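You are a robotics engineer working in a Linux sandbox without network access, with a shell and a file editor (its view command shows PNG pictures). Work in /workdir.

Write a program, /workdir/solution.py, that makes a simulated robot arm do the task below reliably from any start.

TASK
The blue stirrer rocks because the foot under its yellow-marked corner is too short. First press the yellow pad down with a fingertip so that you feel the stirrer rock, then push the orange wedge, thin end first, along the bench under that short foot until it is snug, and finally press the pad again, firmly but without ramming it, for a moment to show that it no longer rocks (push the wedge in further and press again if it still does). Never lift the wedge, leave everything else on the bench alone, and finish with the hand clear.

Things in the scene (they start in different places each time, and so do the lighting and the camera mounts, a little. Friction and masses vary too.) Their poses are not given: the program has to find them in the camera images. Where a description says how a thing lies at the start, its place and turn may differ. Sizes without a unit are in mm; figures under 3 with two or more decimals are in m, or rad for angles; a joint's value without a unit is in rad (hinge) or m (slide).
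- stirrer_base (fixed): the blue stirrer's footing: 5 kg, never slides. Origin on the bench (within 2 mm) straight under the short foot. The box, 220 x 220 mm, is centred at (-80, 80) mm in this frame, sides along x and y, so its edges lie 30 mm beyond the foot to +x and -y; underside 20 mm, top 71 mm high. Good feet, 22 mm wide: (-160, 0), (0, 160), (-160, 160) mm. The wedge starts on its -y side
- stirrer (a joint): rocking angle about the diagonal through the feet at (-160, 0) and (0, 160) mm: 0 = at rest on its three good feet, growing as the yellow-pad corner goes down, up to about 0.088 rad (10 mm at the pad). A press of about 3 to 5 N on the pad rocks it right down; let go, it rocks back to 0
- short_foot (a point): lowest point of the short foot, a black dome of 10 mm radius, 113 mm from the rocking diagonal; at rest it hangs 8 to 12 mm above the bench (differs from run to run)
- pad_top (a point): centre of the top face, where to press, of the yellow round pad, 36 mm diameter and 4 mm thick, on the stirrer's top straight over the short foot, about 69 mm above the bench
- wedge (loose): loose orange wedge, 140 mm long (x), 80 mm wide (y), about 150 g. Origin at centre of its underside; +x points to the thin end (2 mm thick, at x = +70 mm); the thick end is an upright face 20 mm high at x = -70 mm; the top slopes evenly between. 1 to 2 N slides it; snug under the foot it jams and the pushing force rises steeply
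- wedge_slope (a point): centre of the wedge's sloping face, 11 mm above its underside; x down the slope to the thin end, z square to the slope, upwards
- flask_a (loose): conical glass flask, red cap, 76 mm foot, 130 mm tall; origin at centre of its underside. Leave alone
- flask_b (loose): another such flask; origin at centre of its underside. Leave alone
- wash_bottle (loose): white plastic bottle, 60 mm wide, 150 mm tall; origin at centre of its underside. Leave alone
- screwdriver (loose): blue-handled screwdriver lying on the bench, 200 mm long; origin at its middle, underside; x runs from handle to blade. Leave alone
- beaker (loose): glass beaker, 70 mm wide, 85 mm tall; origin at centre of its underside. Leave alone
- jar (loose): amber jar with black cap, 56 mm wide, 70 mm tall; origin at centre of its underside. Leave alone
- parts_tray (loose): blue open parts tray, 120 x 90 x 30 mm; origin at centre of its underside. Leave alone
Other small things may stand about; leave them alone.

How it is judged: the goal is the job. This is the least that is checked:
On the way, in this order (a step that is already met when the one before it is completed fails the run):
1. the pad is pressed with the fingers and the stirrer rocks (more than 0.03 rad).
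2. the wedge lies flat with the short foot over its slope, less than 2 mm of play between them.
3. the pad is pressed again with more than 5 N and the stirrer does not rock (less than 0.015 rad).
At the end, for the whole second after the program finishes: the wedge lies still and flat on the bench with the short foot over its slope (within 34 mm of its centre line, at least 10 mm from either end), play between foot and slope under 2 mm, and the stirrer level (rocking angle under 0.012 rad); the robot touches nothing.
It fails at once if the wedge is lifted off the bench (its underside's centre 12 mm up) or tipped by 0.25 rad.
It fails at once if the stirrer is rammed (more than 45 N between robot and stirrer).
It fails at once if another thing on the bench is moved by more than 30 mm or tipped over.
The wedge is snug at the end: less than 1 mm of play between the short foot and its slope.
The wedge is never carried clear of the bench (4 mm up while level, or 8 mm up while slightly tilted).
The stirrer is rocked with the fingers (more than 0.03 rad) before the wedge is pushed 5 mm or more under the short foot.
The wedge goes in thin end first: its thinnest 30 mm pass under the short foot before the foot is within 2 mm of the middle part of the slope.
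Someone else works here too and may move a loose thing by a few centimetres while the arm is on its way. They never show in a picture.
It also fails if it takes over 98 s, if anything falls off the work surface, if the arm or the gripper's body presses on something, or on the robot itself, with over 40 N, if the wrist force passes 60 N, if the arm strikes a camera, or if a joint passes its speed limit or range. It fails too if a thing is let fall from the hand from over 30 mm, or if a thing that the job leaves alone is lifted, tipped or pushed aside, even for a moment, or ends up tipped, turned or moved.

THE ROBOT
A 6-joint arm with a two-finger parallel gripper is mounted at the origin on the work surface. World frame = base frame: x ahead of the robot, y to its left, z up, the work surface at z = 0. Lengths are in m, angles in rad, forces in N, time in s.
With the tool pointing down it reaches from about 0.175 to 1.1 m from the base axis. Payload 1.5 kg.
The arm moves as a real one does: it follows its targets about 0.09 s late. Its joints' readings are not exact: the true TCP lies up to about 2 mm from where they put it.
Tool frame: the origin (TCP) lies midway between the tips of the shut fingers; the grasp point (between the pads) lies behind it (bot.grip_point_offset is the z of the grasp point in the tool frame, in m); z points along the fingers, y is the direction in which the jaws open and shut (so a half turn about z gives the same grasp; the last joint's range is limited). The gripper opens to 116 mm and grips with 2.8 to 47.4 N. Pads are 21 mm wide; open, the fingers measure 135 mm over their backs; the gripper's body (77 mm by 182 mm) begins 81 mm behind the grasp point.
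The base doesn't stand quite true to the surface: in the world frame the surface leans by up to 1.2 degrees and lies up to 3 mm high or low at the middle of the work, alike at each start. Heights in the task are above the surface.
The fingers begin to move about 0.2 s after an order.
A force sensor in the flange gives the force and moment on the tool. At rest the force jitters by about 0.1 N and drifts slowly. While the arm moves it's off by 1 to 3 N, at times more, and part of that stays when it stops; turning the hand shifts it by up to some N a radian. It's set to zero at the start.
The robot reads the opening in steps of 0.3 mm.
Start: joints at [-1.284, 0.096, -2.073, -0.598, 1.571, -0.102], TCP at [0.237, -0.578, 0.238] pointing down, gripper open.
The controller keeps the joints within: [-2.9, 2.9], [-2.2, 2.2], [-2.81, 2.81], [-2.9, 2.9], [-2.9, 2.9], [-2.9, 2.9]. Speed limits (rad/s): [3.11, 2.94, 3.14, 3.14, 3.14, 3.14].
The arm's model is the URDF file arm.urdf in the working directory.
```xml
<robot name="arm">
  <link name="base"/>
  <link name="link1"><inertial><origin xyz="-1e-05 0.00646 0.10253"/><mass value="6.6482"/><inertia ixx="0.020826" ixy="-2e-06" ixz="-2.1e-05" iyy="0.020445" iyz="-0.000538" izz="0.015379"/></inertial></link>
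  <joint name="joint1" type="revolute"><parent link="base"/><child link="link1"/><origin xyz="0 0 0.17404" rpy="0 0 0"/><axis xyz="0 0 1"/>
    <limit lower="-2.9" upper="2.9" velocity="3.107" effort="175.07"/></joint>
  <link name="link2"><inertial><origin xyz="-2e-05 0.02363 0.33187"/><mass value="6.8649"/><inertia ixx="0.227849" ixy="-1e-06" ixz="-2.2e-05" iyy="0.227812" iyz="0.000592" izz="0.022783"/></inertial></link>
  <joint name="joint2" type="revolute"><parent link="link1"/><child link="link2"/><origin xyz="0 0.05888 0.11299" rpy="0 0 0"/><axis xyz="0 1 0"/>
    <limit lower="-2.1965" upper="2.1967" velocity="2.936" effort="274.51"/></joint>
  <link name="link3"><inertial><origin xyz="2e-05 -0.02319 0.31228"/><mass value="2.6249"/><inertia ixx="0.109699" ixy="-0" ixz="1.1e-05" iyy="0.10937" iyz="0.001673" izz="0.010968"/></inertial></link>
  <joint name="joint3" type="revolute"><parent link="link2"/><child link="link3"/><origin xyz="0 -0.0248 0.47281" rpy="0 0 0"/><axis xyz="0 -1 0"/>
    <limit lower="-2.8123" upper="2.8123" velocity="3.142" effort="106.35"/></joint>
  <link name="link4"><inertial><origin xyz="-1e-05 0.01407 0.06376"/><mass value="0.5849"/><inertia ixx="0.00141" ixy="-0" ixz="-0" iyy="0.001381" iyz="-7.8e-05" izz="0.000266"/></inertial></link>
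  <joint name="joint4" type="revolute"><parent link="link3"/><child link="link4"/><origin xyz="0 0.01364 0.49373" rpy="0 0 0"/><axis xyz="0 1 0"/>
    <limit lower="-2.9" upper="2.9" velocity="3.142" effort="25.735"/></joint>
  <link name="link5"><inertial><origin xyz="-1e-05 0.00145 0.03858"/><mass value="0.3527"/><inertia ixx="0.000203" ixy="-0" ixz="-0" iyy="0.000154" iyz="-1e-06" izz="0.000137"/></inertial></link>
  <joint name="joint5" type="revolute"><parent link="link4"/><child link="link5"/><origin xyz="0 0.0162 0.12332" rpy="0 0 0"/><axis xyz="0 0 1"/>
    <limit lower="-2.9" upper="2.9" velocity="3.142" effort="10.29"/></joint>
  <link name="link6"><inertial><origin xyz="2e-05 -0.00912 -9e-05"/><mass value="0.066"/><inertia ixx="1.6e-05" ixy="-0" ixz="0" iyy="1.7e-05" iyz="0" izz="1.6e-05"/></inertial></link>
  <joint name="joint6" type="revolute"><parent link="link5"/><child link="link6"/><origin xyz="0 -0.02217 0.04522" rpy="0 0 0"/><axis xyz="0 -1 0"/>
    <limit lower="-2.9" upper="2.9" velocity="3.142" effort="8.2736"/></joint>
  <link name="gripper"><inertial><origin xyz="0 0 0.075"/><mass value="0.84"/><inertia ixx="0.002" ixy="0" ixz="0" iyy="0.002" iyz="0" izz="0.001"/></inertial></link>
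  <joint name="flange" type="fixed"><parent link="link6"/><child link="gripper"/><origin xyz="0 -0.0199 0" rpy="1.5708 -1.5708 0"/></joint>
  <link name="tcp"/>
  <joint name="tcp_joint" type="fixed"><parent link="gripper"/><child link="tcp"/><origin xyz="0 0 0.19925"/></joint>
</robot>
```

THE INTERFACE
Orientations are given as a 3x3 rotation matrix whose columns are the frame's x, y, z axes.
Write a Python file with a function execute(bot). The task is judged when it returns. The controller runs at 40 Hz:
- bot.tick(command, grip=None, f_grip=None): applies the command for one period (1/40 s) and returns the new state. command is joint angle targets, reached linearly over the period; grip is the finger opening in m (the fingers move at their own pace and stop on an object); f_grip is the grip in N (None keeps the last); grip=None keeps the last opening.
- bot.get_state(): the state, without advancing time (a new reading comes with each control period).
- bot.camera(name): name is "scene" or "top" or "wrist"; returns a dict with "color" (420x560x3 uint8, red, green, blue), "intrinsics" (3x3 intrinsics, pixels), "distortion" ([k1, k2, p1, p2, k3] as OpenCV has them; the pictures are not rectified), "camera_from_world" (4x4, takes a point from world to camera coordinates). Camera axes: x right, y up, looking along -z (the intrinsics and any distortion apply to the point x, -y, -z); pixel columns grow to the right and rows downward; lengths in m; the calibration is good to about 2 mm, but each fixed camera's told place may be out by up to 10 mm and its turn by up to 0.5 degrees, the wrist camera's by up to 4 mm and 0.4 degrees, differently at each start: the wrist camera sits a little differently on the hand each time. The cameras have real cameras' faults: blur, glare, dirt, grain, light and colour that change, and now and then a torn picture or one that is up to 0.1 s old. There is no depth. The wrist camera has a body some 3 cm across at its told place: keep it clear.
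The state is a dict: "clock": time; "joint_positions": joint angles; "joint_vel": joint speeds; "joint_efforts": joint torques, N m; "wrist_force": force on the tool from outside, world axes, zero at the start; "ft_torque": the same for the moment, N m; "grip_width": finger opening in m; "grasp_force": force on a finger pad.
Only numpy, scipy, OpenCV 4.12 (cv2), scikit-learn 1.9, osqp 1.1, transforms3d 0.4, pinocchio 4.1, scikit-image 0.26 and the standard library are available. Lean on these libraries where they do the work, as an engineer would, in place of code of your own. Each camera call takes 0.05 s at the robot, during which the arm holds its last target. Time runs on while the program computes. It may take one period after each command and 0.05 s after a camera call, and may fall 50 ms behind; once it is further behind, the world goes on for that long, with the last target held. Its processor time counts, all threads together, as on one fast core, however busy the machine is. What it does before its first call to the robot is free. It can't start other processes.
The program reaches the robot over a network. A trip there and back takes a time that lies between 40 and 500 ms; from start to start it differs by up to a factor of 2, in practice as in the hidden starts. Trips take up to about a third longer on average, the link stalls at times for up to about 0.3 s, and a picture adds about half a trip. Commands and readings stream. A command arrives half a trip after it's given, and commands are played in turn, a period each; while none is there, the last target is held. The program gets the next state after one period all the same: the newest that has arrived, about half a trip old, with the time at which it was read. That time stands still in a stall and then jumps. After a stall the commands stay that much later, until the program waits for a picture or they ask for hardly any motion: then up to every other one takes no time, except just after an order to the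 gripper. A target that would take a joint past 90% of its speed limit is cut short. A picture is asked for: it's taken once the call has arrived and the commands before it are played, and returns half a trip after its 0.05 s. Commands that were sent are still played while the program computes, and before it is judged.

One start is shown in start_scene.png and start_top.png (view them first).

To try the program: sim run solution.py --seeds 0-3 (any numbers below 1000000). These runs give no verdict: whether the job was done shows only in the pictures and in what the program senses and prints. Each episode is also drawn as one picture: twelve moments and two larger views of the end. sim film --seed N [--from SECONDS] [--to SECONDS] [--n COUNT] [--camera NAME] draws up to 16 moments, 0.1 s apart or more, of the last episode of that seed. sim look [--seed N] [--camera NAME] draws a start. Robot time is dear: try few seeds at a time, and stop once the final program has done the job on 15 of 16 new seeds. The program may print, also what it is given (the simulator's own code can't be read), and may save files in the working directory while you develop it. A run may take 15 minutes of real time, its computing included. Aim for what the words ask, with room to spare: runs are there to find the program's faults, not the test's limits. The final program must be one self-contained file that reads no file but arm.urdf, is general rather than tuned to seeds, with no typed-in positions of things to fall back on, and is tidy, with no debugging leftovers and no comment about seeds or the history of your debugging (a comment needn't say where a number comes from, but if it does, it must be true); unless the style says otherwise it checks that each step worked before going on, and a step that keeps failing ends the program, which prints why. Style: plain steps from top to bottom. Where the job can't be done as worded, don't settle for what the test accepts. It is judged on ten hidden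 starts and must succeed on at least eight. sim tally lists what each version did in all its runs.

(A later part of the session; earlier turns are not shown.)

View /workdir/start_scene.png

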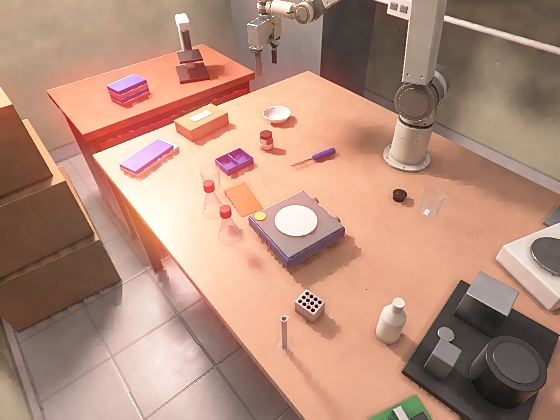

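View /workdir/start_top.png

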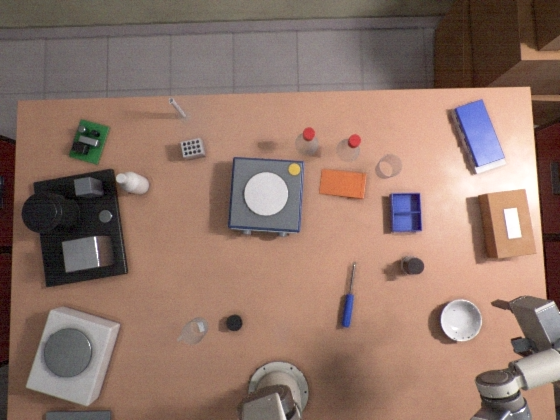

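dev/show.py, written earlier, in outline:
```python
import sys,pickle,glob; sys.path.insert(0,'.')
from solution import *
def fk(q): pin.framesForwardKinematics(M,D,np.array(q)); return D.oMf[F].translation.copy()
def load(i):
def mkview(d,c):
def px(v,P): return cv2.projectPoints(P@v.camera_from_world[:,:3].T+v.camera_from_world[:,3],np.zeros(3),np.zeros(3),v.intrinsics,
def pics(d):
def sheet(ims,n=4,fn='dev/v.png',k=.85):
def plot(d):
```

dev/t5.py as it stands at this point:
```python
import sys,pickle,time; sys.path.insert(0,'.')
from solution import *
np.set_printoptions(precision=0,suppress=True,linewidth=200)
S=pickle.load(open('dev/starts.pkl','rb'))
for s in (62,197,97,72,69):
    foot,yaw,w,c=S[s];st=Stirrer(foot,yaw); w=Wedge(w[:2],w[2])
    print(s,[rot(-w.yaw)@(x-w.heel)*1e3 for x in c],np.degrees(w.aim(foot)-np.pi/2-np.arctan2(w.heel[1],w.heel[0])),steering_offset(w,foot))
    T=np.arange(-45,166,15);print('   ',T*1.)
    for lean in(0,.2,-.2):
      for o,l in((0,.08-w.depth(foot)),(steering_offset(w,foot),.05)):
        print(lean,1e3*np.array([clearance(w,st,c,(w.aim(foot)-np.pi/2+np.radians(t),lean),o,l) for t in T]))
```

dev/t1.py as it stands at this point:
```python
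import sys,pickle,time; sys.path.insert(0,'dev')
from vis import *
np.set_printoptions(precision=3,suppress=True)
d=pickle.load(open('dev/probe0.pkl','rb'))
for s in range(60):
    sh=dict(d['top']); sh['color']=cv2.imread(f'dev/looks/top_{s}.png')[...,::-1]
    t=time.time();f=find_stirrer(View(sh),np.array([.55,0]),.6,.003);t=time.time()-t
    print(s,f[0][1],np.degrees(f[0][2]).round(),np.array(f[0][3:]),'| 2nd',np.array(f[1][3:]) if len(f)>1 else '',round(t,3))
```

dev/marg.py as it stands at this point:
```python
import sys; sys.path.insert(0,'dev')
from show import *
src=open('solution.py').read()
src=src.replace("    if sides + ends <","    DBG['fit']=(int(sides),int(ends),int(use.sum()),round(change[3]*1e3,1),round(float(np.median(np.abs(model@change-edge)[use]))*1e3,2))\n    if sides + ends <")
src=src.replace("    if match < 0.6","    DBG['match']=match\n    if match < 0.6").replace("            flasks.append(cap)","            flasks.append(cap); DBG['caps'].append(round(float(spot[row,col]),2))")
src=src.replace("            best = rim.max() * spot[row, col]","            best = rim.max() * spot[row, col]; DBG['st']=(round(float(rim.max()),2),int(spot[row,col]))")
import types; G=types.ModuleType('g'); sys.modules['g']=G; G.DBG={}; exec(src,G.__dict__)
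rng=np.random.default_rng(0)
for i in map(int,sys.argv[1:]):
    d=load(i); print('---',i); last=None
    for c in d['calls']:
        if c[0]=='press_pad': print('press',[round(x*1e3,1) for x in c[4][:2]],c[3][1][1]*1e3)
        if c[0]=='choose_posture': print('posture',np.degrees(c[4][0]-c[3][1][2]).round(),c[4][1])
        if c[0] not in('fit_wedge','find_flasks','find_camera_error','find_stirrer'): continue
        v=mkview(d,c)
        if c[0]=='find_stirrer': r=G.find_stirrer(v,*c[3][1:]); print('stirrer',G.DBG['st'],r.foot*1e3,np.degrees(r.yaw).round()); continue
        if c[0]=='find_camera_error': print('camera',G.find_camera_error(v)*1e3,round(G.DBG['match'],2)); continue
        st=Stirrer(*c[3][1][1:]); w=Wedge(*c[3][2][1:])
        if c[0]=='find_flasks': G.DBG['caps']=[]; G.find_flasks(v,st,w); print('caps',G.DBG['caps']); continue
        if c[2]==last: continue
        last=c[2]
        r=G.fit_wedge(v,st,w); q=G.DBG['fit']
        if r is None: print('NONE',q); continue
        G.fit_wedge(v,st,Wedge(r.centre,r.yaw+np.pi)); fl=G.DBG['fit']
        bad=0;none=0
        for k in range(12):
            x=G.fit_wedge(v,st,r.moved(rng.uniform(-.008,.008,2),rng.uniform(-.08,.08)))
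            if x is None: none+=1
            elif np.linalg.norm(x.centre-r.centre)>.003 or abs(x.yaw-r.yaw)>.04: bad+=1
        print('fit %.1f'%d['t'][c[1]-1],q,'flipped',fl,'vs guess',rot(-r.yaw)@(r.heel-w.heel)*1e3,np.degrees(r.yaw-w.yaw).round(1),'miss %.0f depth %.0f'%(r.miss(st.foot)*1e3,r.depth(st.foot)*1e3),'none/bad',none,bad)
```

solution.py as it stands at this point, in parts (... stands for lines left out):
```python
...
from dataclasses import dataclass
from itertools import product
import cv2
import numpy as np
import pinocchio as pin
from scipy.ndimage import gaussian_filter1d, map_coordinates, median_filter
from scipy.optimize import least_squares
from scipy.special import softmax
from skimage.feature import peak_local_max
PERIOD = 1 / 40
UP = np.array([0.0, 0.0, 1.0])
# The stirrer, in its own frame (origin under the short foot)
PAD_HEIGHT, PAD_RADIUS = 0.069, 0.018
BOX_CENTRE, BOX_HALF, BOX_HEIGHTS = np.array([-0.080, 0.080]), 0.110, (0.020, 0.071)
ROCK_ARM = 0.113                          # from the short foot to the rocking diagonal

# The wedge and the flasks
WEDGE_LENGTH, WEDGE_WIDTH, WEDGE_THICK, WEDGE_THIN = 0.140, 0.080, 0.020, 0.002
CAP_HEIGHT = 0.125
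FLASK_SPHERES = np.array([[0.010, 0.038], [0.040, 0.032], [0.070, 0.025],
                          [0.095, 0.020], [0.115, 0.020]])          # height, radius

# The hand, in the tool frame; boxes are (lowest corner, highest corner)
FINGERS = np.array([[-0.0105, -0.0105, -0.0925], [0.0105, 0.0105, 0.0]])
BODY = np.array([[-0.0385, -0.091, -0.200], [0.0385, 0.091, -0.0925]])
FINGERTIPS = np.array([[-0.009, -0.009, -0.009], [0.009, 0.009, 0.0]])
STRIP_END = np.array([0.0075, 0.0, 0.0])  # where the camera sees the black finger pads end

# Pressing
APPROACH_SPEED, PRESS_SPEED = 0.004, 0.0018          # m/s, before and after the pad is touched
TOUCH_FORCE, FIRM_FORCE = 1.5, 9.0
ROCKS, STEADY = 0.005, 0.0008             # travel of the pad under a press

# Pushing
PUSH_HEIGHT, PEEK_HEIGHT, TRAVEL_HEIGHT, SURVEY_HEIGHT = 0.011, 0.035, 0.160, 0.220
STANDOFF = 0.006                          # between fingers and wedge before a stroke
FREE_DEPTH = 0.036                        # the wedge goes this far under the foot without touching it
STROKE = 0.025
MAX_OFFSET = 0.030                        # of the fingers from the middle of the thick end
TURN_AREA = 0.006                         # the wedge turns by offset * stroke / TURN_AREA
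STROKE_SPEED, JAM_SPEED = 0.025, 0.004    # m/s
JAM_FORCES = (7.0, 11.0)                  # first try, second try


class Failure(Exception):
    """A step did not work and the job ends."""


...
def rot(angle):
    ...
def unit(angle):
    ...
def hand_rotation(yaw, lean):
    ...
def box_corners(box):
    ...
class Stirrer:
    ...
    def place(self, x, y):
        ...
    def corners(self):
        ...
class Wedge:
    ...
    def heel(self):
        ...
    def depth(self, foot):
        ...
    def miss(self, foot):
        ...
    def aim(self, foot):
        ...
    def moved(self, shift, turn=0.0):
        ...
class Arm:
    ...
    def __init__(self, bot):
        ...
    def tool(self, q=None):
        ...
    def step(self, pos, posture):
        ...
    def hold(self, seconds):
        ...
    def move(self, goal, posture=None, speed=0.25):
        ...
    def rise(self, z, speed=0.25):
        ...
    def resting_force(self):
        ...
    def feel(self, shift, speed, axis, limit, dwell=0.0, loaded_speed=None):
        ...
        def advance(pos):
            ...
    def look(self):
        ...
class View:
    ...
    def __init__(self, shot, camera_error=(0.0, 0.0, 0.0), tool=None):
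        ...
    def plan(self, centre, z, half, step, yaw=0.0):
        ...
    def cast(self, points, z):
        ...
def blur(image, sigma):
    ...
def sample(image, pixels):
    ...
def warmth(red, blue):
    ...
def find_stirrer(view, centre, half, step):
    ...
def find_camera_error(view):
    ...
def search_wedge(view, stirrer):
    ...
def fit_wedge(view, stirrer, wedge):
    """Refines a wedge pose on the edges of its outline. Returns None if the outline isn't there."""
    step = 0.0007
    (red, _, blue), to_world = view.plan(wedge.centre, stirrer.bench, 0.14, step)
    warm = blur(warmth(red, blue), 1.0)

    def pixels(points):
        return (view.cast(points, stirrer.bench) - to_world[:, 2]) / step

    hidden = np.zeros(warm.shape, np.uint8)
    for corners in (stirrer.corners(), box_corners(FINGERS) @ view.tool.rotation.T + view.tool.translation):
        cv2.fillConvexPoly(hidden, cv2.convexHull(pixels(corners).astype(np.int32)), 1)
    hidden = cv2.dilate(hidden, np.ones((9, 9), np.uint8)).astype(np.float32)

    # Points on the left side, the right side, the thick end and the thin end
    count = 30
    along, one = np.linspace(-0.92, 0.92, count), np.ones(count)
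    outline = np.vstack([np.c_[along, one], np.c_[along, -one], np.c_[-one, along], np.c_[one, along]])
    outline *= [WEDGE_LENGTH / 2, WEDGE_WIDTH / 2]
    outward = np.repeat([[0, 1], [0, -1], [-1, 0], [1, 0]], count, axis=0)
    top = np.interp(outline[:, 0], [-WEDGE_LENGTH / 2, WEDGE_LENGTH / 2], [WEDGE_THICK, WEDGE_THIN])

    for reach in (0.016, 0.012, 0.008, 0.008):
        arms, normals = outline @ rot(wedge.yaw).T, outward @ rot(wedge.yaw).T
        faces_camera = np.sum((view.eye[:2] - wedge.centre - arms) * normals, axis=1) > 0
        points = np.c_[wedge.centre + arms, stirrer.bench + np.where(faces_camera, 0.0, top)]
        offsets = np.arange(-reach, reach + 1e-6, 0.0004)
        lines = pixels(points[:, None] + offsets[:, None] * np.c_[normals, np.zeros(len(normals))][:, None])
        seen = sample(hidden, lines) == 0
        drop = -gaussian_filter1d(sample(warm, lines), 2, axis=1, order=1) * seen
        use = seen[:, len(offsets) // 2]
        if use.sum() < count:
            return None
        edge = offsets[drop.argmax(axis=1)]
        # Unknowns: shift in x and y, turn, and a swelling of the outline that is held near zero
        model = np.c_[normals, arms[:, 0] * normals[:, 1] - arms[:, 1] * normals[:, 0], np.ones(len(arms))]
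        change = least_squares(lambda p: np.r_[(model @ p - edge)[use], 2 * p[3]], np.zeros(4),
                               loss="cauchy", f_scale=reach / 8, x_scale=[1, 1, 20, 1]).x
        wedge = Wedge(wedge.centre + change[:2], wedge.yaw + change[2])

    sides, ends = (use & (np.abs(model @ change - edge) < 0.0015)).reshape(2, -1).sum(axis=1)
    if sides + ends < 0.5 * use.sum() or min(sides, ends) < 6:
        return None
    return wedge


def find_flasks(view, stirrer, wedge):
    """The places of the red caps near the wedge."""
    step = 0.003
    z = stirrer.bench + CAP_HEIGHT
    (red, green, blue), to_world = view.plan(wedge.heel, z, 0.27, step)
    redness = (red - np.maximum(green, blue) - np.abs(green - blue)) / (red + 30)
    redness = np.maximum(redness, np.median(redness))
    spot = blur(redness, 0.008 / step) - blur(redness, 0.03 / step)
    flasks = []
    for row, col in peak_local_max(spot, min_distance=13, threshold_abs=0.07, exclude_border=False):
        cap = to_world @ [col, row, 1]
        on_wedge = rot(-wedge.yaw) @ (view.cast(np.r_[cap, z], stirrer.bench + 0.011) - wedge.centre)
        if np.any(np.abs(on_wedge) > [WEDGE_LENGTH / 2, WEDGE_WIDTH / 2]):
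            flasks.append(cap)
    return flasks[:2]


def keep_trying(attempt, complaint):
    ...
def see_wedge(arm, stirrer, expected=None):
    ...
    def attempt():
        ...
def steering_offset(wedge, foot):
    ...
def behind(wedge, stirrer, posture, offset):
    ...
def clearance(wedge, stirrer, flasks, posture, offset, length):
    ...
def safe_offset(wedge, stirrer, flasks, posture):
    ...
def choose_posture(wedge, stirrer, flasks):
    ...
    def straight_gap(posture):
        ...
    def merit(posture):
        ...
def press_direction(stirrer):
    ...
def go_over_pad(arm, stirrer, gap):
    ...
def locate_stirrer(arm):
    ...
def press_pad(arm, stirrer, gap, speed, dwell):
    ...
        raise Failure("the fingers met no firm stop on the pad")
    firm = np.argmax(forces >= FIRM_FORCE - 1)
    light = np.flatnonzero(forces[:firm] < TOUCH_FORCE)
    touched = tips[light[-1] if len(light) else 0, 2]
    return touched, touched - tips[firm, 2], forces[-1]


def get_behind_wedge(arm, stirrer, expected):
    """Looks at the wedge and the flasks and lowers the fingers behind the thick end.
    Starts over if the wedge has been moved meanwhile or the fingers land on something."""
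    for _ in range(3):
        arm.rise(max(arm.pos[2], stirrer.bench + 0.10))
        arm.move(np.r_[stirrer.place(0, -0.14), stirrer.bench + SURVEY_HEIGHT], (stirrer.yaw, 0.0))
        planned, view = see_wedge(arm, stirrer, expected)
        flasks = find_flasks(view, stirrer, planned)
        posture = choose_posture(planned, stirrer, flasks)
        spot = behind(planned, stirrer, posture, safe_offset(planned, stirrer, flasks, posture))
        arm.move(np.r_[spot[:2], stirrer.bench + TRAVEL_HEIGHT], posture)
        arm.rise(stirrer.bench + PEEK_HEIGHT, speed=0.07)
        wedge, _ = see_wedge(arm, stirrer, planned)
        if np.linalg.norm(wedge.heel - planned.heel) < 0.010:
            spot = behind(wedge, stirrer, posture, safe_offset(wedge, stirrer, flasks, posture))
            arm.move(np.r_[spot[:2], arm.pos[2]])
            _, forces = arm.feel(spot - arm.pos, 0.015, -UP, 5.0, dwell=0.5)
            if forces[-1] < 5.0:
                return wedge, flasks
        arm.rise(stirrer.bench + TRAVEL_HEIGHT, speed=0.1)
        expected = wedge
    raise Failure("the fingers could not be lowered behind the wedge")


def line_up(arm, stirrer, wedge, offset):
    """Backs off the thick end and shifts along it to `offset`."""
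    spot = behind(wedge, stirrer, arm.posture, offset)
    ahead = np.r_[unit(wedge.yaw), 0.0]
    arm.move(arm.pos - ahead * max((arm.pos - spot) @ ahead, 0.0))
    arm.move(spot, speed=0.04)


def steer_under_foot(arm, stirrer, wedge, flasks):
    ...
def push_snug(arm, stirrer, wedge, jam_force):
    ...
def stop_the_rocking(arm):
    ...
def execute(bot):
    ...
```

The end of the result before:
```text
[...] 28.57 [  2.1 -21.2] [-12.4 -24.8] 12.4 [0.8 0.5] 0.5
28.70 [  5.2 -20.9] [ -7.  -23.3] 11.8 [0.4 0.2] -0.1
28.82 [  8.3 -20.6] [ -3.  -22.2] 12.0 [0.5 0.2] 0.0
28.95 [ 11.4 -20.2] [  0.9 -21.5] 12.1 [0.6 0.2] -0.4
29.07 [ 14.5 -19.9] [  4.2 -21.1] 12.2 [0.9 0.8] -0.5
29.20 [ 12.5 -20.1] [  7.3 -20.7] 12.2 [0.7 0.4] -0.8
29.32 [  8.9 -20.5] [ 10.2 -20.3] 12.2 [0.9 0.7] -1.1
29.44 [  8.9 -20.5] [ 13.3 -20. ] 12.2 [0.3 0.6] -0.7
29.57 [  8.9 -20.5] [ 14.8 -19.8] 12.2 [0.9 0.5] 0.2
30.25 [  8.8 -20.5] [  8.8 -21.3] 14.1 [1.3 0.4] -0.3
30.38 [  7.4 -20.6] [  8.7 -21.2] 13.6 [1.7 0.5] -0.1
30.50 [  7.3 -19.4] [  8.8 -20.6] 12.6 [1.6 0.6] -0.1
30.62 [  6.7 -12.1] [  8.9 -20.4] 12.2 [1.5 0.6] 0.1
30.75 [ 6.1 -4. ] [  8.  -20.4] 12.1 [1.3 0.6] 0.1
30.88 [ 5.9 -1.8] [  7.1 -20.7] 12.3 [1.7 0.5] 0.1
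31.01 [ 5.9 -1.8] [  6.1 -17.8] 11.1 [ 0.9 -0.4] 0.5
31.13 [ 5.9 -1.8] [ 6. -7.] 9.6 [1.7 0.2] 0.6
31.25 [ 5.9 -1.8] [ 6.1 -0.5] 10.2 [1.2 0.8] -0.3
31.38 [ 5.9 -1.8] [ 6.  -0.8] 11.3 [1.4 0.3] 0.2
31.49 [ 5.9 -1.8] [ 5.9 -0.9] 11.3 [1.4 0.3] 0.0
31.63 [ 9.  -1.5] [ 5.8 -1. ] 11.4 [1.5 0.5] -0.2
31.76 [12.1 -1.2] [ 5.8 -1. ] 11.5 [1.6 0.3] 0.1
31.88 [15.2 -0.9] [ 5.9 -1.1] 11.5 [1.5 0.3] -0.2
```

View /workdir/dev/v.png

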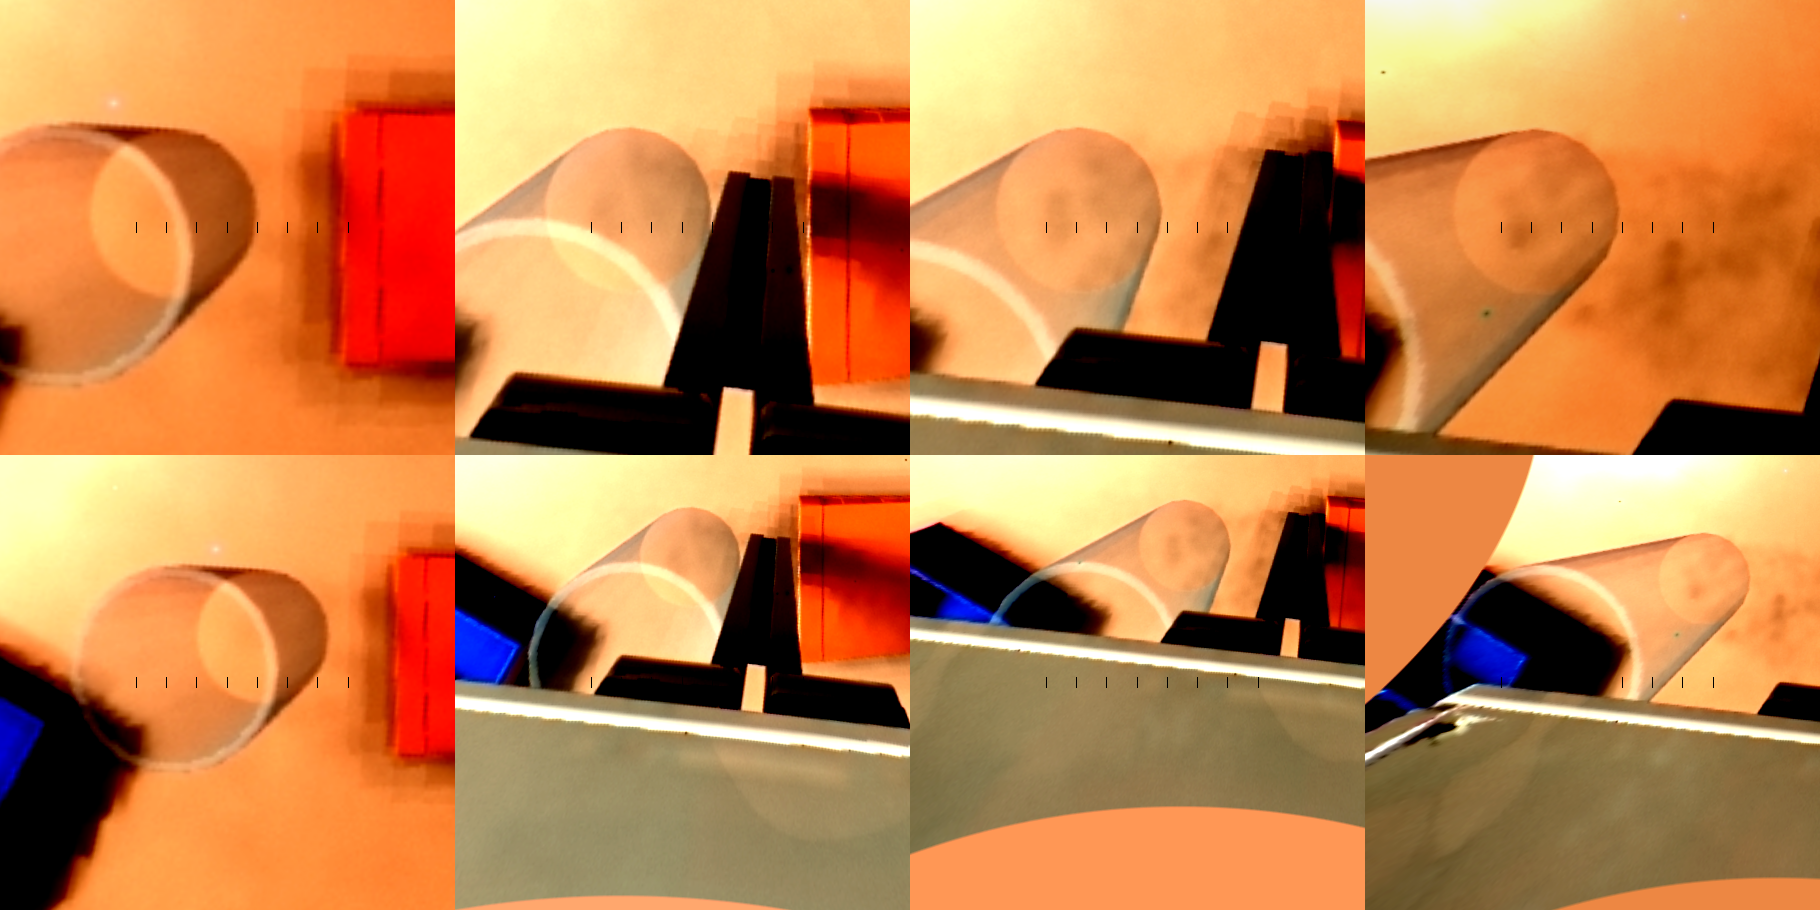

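```bash
cd /workdir; python3 - <<'E'
import sys; sys.path.insert(0,'dev')
from show import *
S=pickle.load(open('dev/starts.pkl','rb')); d=pickle.load(open('dev/probe0.pkl','rb')); ims=[]
for s,(foot,yaw,w,c) in enumerate(S):
    sh=dict(d['top']); sh['color']=cv2.imread(f'dev/looks/top_{s}.png')[...,::-1]; v=View(sh); w=Wedge(w[:2],w[2])
    col,A=v.plan(w.heel-.04*unit(w.yaw),.015,.065,.00115,w.yaw); im=cv2.merge(col[::-1]); m=np.median(im,axis=(0,1)); im=np.clip((im-m)*3+150,0,255).astype(np.uint8)
    n=im.shape[0]//2; x=int(n+15/1.15); cv2.line(im,(x,n-35),(x,n-30),(0,255,0));cv2.line(im,(x,n+35),(x,n+30),(0,255,0)); cv2.putText(im,str(s),(2,10),0,.35,(0,0,0)); ims.append(im)
sheet(ims,16,k=1)
E
```

View /workdir/dev/v.png

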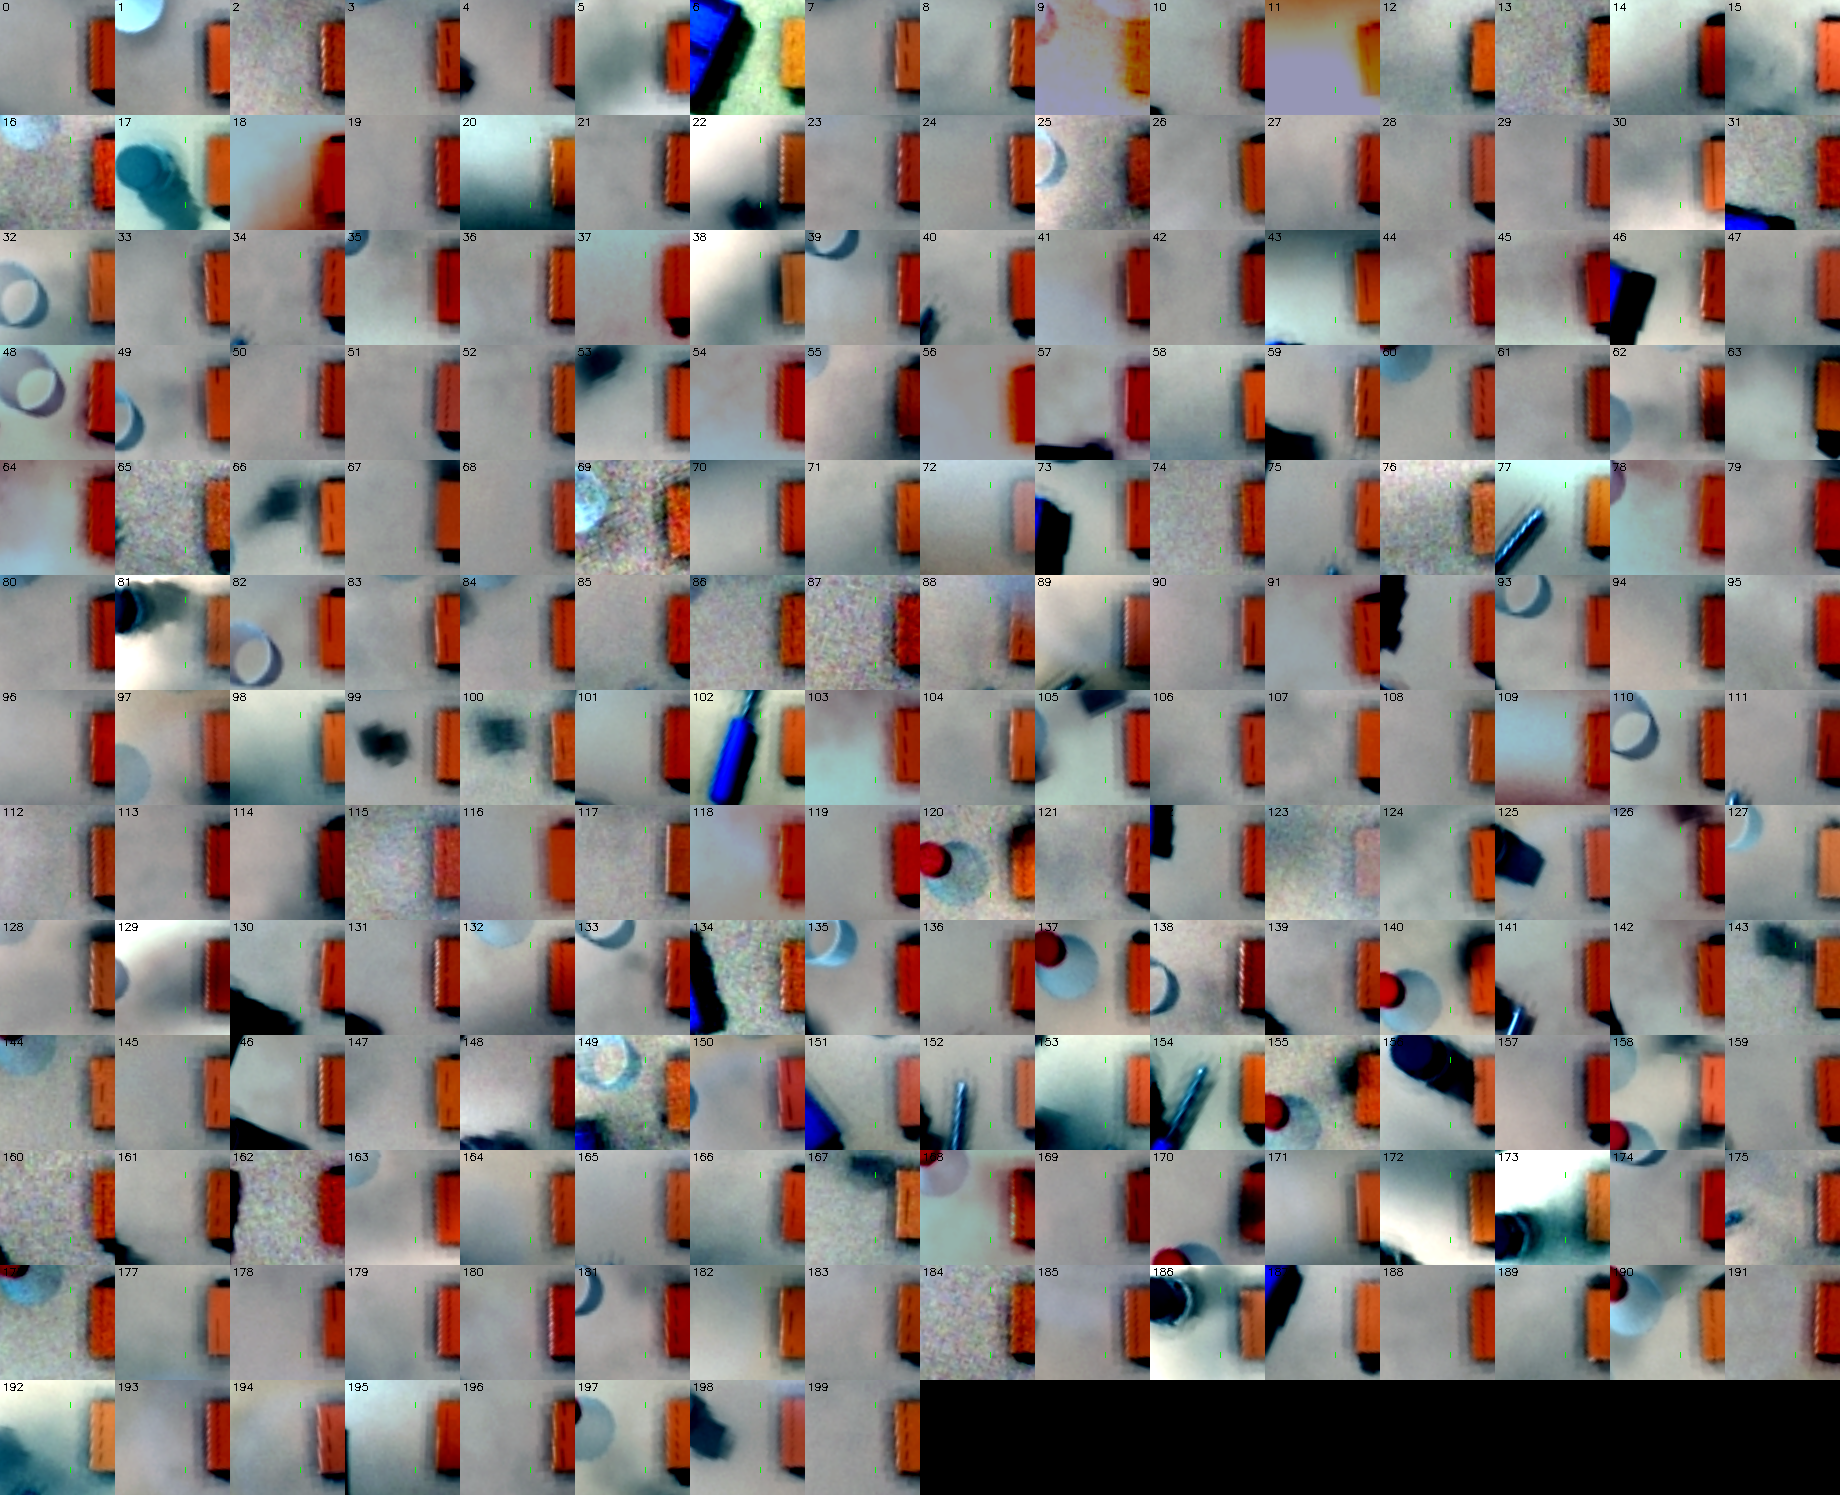

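```bash
cd /workdir; python3 - <<'E'
import sys; sys.path.insert(0,'dev')
from show import *
src=open('solution.py').read()
src=src.replace("    sides, ends =","    DBG['r']=np.where(use,edge-model[:,:3]@change[:3],np.nan).reshape(4,6,5)\n    sides, ends =")
import types,warnings; warnings.simplefilter('ignore'); G=types.ModuleType('g'); sys.modules['g']=G; G.DBG={}; exec(src,G.__dict__)
ims=[]
for i in(-4,-3,-2,-1):
    d=load(i)
    for c in [c for c in d['calls'] if c[0]=='fit_wedge'][:3]:
        v=mkview(d,c); st=Stirrer(*c[3][1][1:]); w=G.fit_wedge(v,st,Wedge(*c[3][2][1:])); print(i,*(np.nanmedian(G.DBG['r'],axis=2)*1e3))
        col,A=v.plan(w.centre,st.bench+.011,.085,.00036,w.yaw); ims.append(cv2.merge(col[::-1]).astype(np.uint8)[80:-80])
sheet(ims,3,k=1.3)
E
```

View /workdir/dev/v.png

```text
-4 [3.9 6.8 3.6 4.  3.2 2. ] [0.1 0.4 0.4 0.8 2.  0. ] [-0.4 -0.4 -0.  -0.  -0.4 -0.8] [ 0.  -0.4 -0.4 -0.4 -0.8 -0.4]
-4 [-0.4 -0.   0.8  2.   1.2 -0.3] [ 0.  -0.  -0.  -0.   0.4  0.3] [-1.2 -1.2  nan  nan  nan  nan] [ 0.  -0.4  0.  -0.  -0.  -0. ]
-4 [-2.3 -0.7 -0.3 -0.4  0.4 -0.4] [-0.5 -0.9 -0.5 -0.5 -0.4 -0. ] [-1.5  nan  nan  nan  nan  nan] [-0.9 -0.9 -0.5 -0.4 -0.4 -0.4]
-3 [1.2 1.2 1.6 2.  0.9 0.1] [0.1 0.8 1.6 1.6 1.5 1.1] [-0.4 -0.8 -1.2 -1.2 -1.2 -1.2] [-0.8 -0.8 -1.2 -1.2 -1.2 -1.2]
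-3 [-0.8 -0.8 -0.4 -0.4 -0.8 -0.4] [-0.8 -0.4 -0.4 -0.8 -0.4 -0.4] [-2.  -1.2 -1.2 -1.6 -1.6 -1.6] [-1.2 -1.6 -1.6 -1.6 -1.6 -1.6]
-3 [ 1.6 -1.2 -0.8 -0.9 -1.3 -0.9] [-1.2 -1.2 -1.2 -1.2 -0.7 -0.7] [-2.4 -2.4 -1.2 -2.1 -2.1  nan] [-1.6 -1.6 -1.6 -1.5 -1.5 -1.5]
-2 [ 1.1  1.5  1.9  1.5  0.3 -0.1] [ 0.1  0.1  0.5  0.9  0.5 -0.3] [-0.8 -0.8 -0.8 -0.8 -1.6 -1.6] [-0.8 -0.8 -0.8 -1.2 -0.8 -0.8]
-2 [-1.2 -0.8 -1.2 -1.2 -1.2 -1.2] [-1.2 -1.2 -1.2 -1.2 -0.8 -0.8] [-2.9 -2.8  nan  nan  nan  nan] [-1.1 -1.2 -1.2 -1.6 -1.2 -1.6]
-2 [ 3.6  6.8 -1.6 -1.6 -1.2 -0.4] [-1.2 -1.6 -1.2 -1.6 -1.2 -1.2] [-3. nan nan nan nan nan] [-1.2 -1.2 -1.2 -1.6 -0.8 -1.6]
-1 [ 0.8  1.6  1.2  2.   1.2 -0.4] [ 0.4  0.   0.4  0.4  0.4 -0.4] [-0.4 -1.2 -0.8 -0.4 -0.8 -0.8] [-0.4 -0.4 -0.8 -0.8 -0.8 -0.8]
-1 [-0.9  0.7  0.7  0.8  0.  -0.8] [ 0.1  0.1  0.1  0.  -0.  -0. ] [-3.6 -3.6 -3.6 -3.6 -3.5  nan] [-0.4 -0.4 -0.4 -0.5 -0.5 -0.5]
-1 [-0.   0.8 -0.   0.4 -0.  -0.8] [ 0.   0.4  0.   0.  -0.4 -0.4] [-2.5 -2.5 -2.5 -2.5 -2.5  nan] [-1.1 -1.1 -1.1 -1.1 -1.1 -1.1]
```

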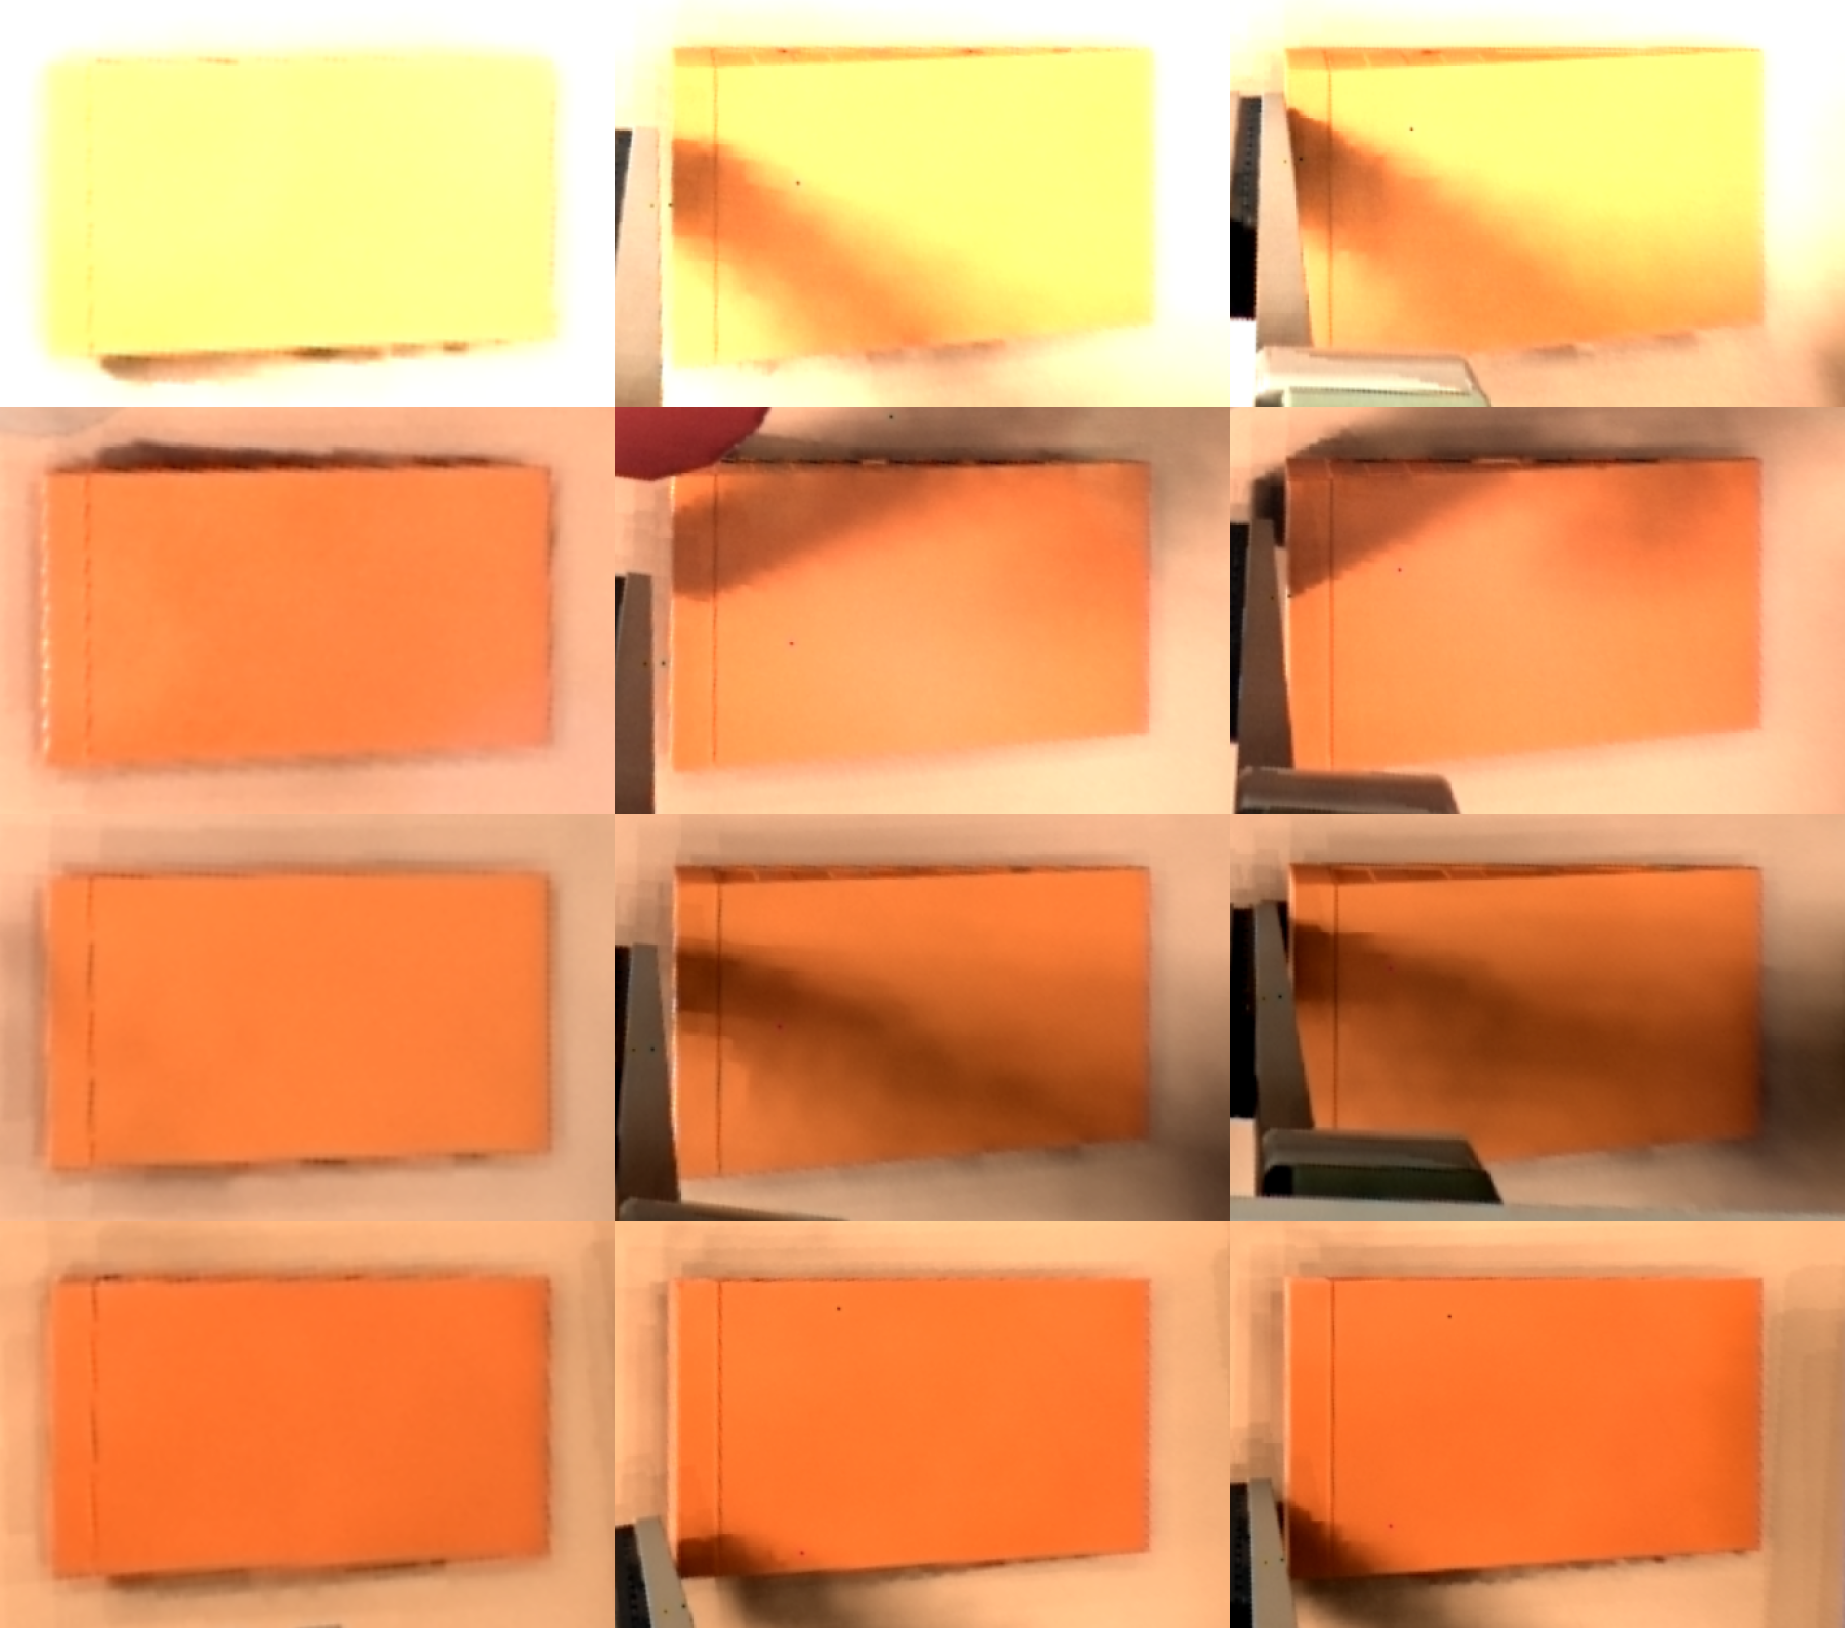

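```bash
cd /workdir; python3 - <<'E'
s=open('solution.py').read()
def rep(a,b):
    global s
    assert s.count(a)==1,a
    s=s.replace(a,b)
rep('''CAP_HEIGHT = 0.125''','''WEDGE_BEVEL = 0.0015                      # the orange face ends this far short of the thick end
CAP_HEIGHT = 0.125''')
rep('''    outline *= [WEDGE_LENGTH / 2, WEDGE_WIDTH / 2]
''','''    outline *= [WEDGE_LENGTH / 2, WEDGE_WIDTH / 2]
    outline[:, 0] = np.maximum(outline[:, 0], WEDGE_BEVEL - WEDGE_LENGTH / 2)
''')
rep('''        # Unknowns: shift in x and y, turn, and a swelling of the outline that is held near zero
        model = np.c_[normals, arms[:, 0] * normals[:, 1] - arms[:, 1] * normals[:, 0], np.ones(len(arms))]
        change = least_squares(lambda p: np.r_[(model @ p - edge)[use], 2 * p[3]], np.zeros(4),
                               loss="cauchy", f_scale=reach / 8, x_scale=[1, 1, 20, 1]).x
''','''        # Unknowns: shift in x and y, turn, and small errors in the apparent width and length.
        # The length's error is put on the thin end, since it is the thick end that gets touched.
        model = np.c_[normals, arms[:, 0] * normals[:, 1] - arms[:, 1] * normals[:, 0],
                      outward[:, 1] != 0, outward[:, 0] > 0]
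        change = least_squares(lambda p: np.r_[(model @ p - edge)[use], 2 * p[3:]], np.zeros(5),
                               loss="cauchy", f_scale=reach / 8, x_scale=[1, 1, 20, 1, 1]).x
''')
rep('[[-0.009, -0.009, -0.009], [0.009, 0.009, 0.0]]','[[-0.0095, -0.0095, -0.009], [0.0095, 0.0095, 0.0]]')
rep('STANDOFF = 0.006                          #','STANDOFF = 0.004                          #')
rep('- np.abs(green - blue)) / (red + 30)','- 2 * np.abs(green - blue)) / (red + 30)')
a=s.index('def get_behind_wedge'); b=s.index('def line_up')
s=s[:a]+'''def get_behind_wedge(arm, stirrer, expected):
    """Looks at the wedge and the flasks and lowers the fingers behind the thick end.
    Starts over if the wedge has been moved meanwhile or the fingers land on something."""
    for _ in range(3):
        arm.rise(max(arm.pos[2], stirrer.bench + 0.10))
        arm.move(np.r_[stirrer.place(0, -0.14), stirrer.bench + SURVEY_HEIGHT], (stirrer.yaw, 0.0))
        planned, view = see_wedge(arm, stirrer, expected)
        flasks = find_flasks(view, stirrer, planned)
        posture = choose_posture(planned, stirrer, flasks)

        # Come down over the wedge's own edge, where nothing else can stand, and look again.
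        over_edge = behind(planned, stirrer, posture, 0.0)[:2] + 0.010 * unit(planned.yaw)
        arm.move(np.r_[over_edge, stirrer.bench + TRAVEL_HEIGHT], posture)
        arm.rise(stirrer.bench + PEEK_HEIGHT, speed=0.07)
        wedge, _ = see_wedge(arm, stirrer, planned)

        if np.linalg.norm(wedge.heel - planned.heel) < 0.010:
            spot = behind(wedge, stirrer, posture, safe_offset(wedge, stirrer, flasks, posture))
            arm.move(np.r_[spot[:2], stirrer.bench + WEDGE_THICK + 0.007], speed=0.03)
            _, forces = arm.feel(spot - arm.pos, APPROACH_SPEED, -UP, LANDING_FORCE)
            if forces[-1] < LANDING_FORCE:
                return wedge, flasks
        arm.rise(stirrer.bench + TRAVEL_HEIGHT, speed=0.1)
        expected = wedge
    raise Failure("the fingers could not be lowered behind the wedge")


'''+s[b:]
rep('JAM_FORCES = (','LANDING_FORCE = 4.0                       # the fingers have come down on something\nJAM_FORCES = (')
open('solution.py','w').write(s)
E
sed -i 's/round(change\[3\]\*1e3,1)/change[3:]*1e3/' dev/marg.py; python3 dev/marg.py -4 -3 -2 -1 | sed 's/flipped.*vs guess/vs guess/'
```

```text
--- -4
stirrer (0.17, 60) [644.7 -23. ] -19.0
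stirrer (0.07, 41) [633.9 -20.5] -19.0
camera [1.1 0.  0. ] 0.94
press [np.float64(70.3), np.float64(9.5)] [635.  -20.8]
fit 16.1 (45, 60, 120, array([1.9, 0.8]), 0.33) vs guess [ 0.9 -9.3] 4.3 miss 24 depth -90 none/bad 0 0
caps [0.2, 0.1]
posture 3.0 0.0
fit 19.6 (56, 42, 102, array([0.2, 0. ]), 0.17) vs guess [-2.1  0.4] -0.3 miss 26 depth -90 none/bad 0 0
fit 24.8 (50, 33, 91, array([-0.4, -0.2]), 0.2) vs guess [-2.5 -0. ] -0.6 miss 2 depth -69 none/bad 0 5
fit 28.9 (51, 15, 74, array([-0. , -0.2]), 0.38) vs guess [ 0.9 -0.1] 0.0 miss -2 depth -18 none/bad 0 0
fit 32.8 (43, 15, 61, array([-0.1, -0.2]), 0.21) vs guess [ 0.9 -0.2] 1.0 miss -1 depth 34 none/bad 0 0
fit 46.1 (38, 32, 70, array([-0.3, -0.3]), 0.1) vs guess [1.2 0.3] -0.1 miss -1 depth 71 none/bad 0 0
press [np.float64(70.5), np.float64(0.2)] [635.  -20.8]
stirrer (0.07, 40) [638.1 -20.8] -19.0
stirrer (0.07, 47) [633.5 -25.3] -20.0
--- -3
stirrer (0.2, 87) [655.8 -31.3] -3.0
stirrer (0.19, 120) [644.1 -36.7] -3.0
camera [-1.4 -0.7 -0. ] 0.86
press [np.float64(71.3), np.float64(9.5)] [642.8 -35.9]
fit 18.5 (58, 60, 120, array([ 1.2, -0.6]), 0.3) vs guess [2.3 2.2] 0.7 miss 27 depth -82 none/bad 0 0
caps [0.47, 0.45, 0.14, 0.13, 0.12, 0.09, 0.08, 0.08]
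posture -0.0 0.0
fit 22.0 (57, 59, 120, array([-0.6, -1.5]), 0.21) vs guess [-1.   0.6] -0.5 miss 27 depth -82 none/bad 0 0
fit 27.6 (55, 57, 120, array([-1. , -2.3]), 0.22) vs guess [-1.   0.9] -0.9 miss 8 depth -60 none/bad 0 0
fit 30.7 (60, 50, 113, array([-0.8, -2.5]), 0.05) vs guess [ 0.5 -0.6] 0.8 miss -2 depth -35 none/bad 0 0
fit 34.9 (50, 31, 83, array([-0.7, -2. ]), 0.14) vs guess [ 1.2 -0.5] 0.9 miss -0 depth 15 none/bad 0 0
fit 37.9 (45, 27, 74, array([-0.6, -2.3]), 0.21) vs guess [1.4 0.6] 0.7 miss -2 depth 37 none/bad 0 0
fit 53.5 (33, 32, 68, array([-0.5, -2.7]), 0.08) vs guess [1.3 0.3] -0.4 miss -1 depth 81 none/bad 0 0
press [np.float64(71.5), np.float64(0.2)] [642.8 -35.9]
--- -2
stirrer (0.18, 84) [669.9 -96.4] -10.0
stirrer (0.21, 147) [666.1 -86.5] -11.0
camera [-5.6  3.8 -0. ] 0.88
press [np.float64(70.2), np.float64(9.6)] [660.  -89.2]
fit 20.3 (59, 60, 120, array([ 0.8, -0.4]), 0.31) vs guess [ 2.6 -2. ] 2.3 miss 23 depth -78 none/bad 0 0
caps [0.55, 0.52, 0.21, 0.17, 0.13, 0.11, 0.1, 0.1, 0.08, 0.07]
posture 4.0 0.0
fit 24.0 (60, 41, 101, array([-1.1, -2.5]), 0.14) vs guess [-0.9 -0.8] -0.3 miss 24 depth -79 none/bad 0 0
fit 30.2 (49, 40, 100, array([-1.3, -3.3]), 0.28) vs guess [-2.   1.4] -1.8 miss 5 depth -58 none/bad 0 2
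fit 34.9 (55, 22, 80, array([-1.2, -3.1]), 0.1) vs guess [0.6 0.5] -0.8 miss -2 depth -9 none/bad 0 0
fit 39.2 (47, 18, 68, array([-1.1, -0.3]), 0.09) vs guess [ 0.7 -0.7] 0.8 miss 0 depth 37 none/bad 0 0
fit 53.6 (37, 30, 68, array([-0.9, -0.1]), 0.07) vs guess [ 0.9 -0.2] 0.1 miss 0 depth 74 none/bad 0 0
press [np.float64(70.5), np.float64(0.2)] [660.  -89.2]
--- -1
stirrer (0.22, 89) [ 595.9 -111. ] -7.0
stirrer (0.23, 147) [ 595.8 -104.6] -7.0
camera [-3.1  2.  -0. ] 0.9
press [np.float64(70.8), np.float64(9.5)] [ 592.5 -106.2]
fit 19.0 (53, 59, 120, array([0.8, 0.1]), 0.13) vs guess [ 1.5 -2.2] 1.4 miss -27 depth -53 none/bad 0 0
caps [0.52, 0.49, 0.13, 0.11, 0.09, 0.08, 0.08, 0.07]
posture -3.0 0.0
fit 22.4 (59, 56, 116, array([ 0.1, -2.7]), 0.13) vs guess [-0.2 -0.2] 0.1 miss -27 depth -52 none/bad 0 0
fit 28.3 (59, 60, 120, array([-0.1, -2. ]), 0.06) vs guess [-2.6  1.3] 0.3 miss -4 depth -33 none/bad 0 0
fit 32.6 (51, 25, 76, array([-0.4, -1.4]), 0.24) vs guess [ 0.8 -0.8] 1.6 miss 0 depth 16 none/bad 0 0
fit 35.7 (43, 21, 66, array([-0.6, -1.4]), 0.16) vs guess [1.2 1. ] 0.3 miss -1 depth 37 none/bad 0 0
fit 51.6 (33, 34, 69, array([-0.7, -1.9]), 0.06) vs guess [1.5 0.1] -0.1 miss -1 depth 81 none/bad 0 0
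fit 52.3 (34, 34, 69, array([-0.2, -1.9]), 0.13) vs guess [1.5 0.5] -0.0 miss -1 depth 81 none/bad 0 0
fit 53.1 (34, 34, 69, array([-0.2, -1.8]), 0.11) vs guess [1.5 0.5] -0.1 miss -1 depth 81 none/bad 0 0
```

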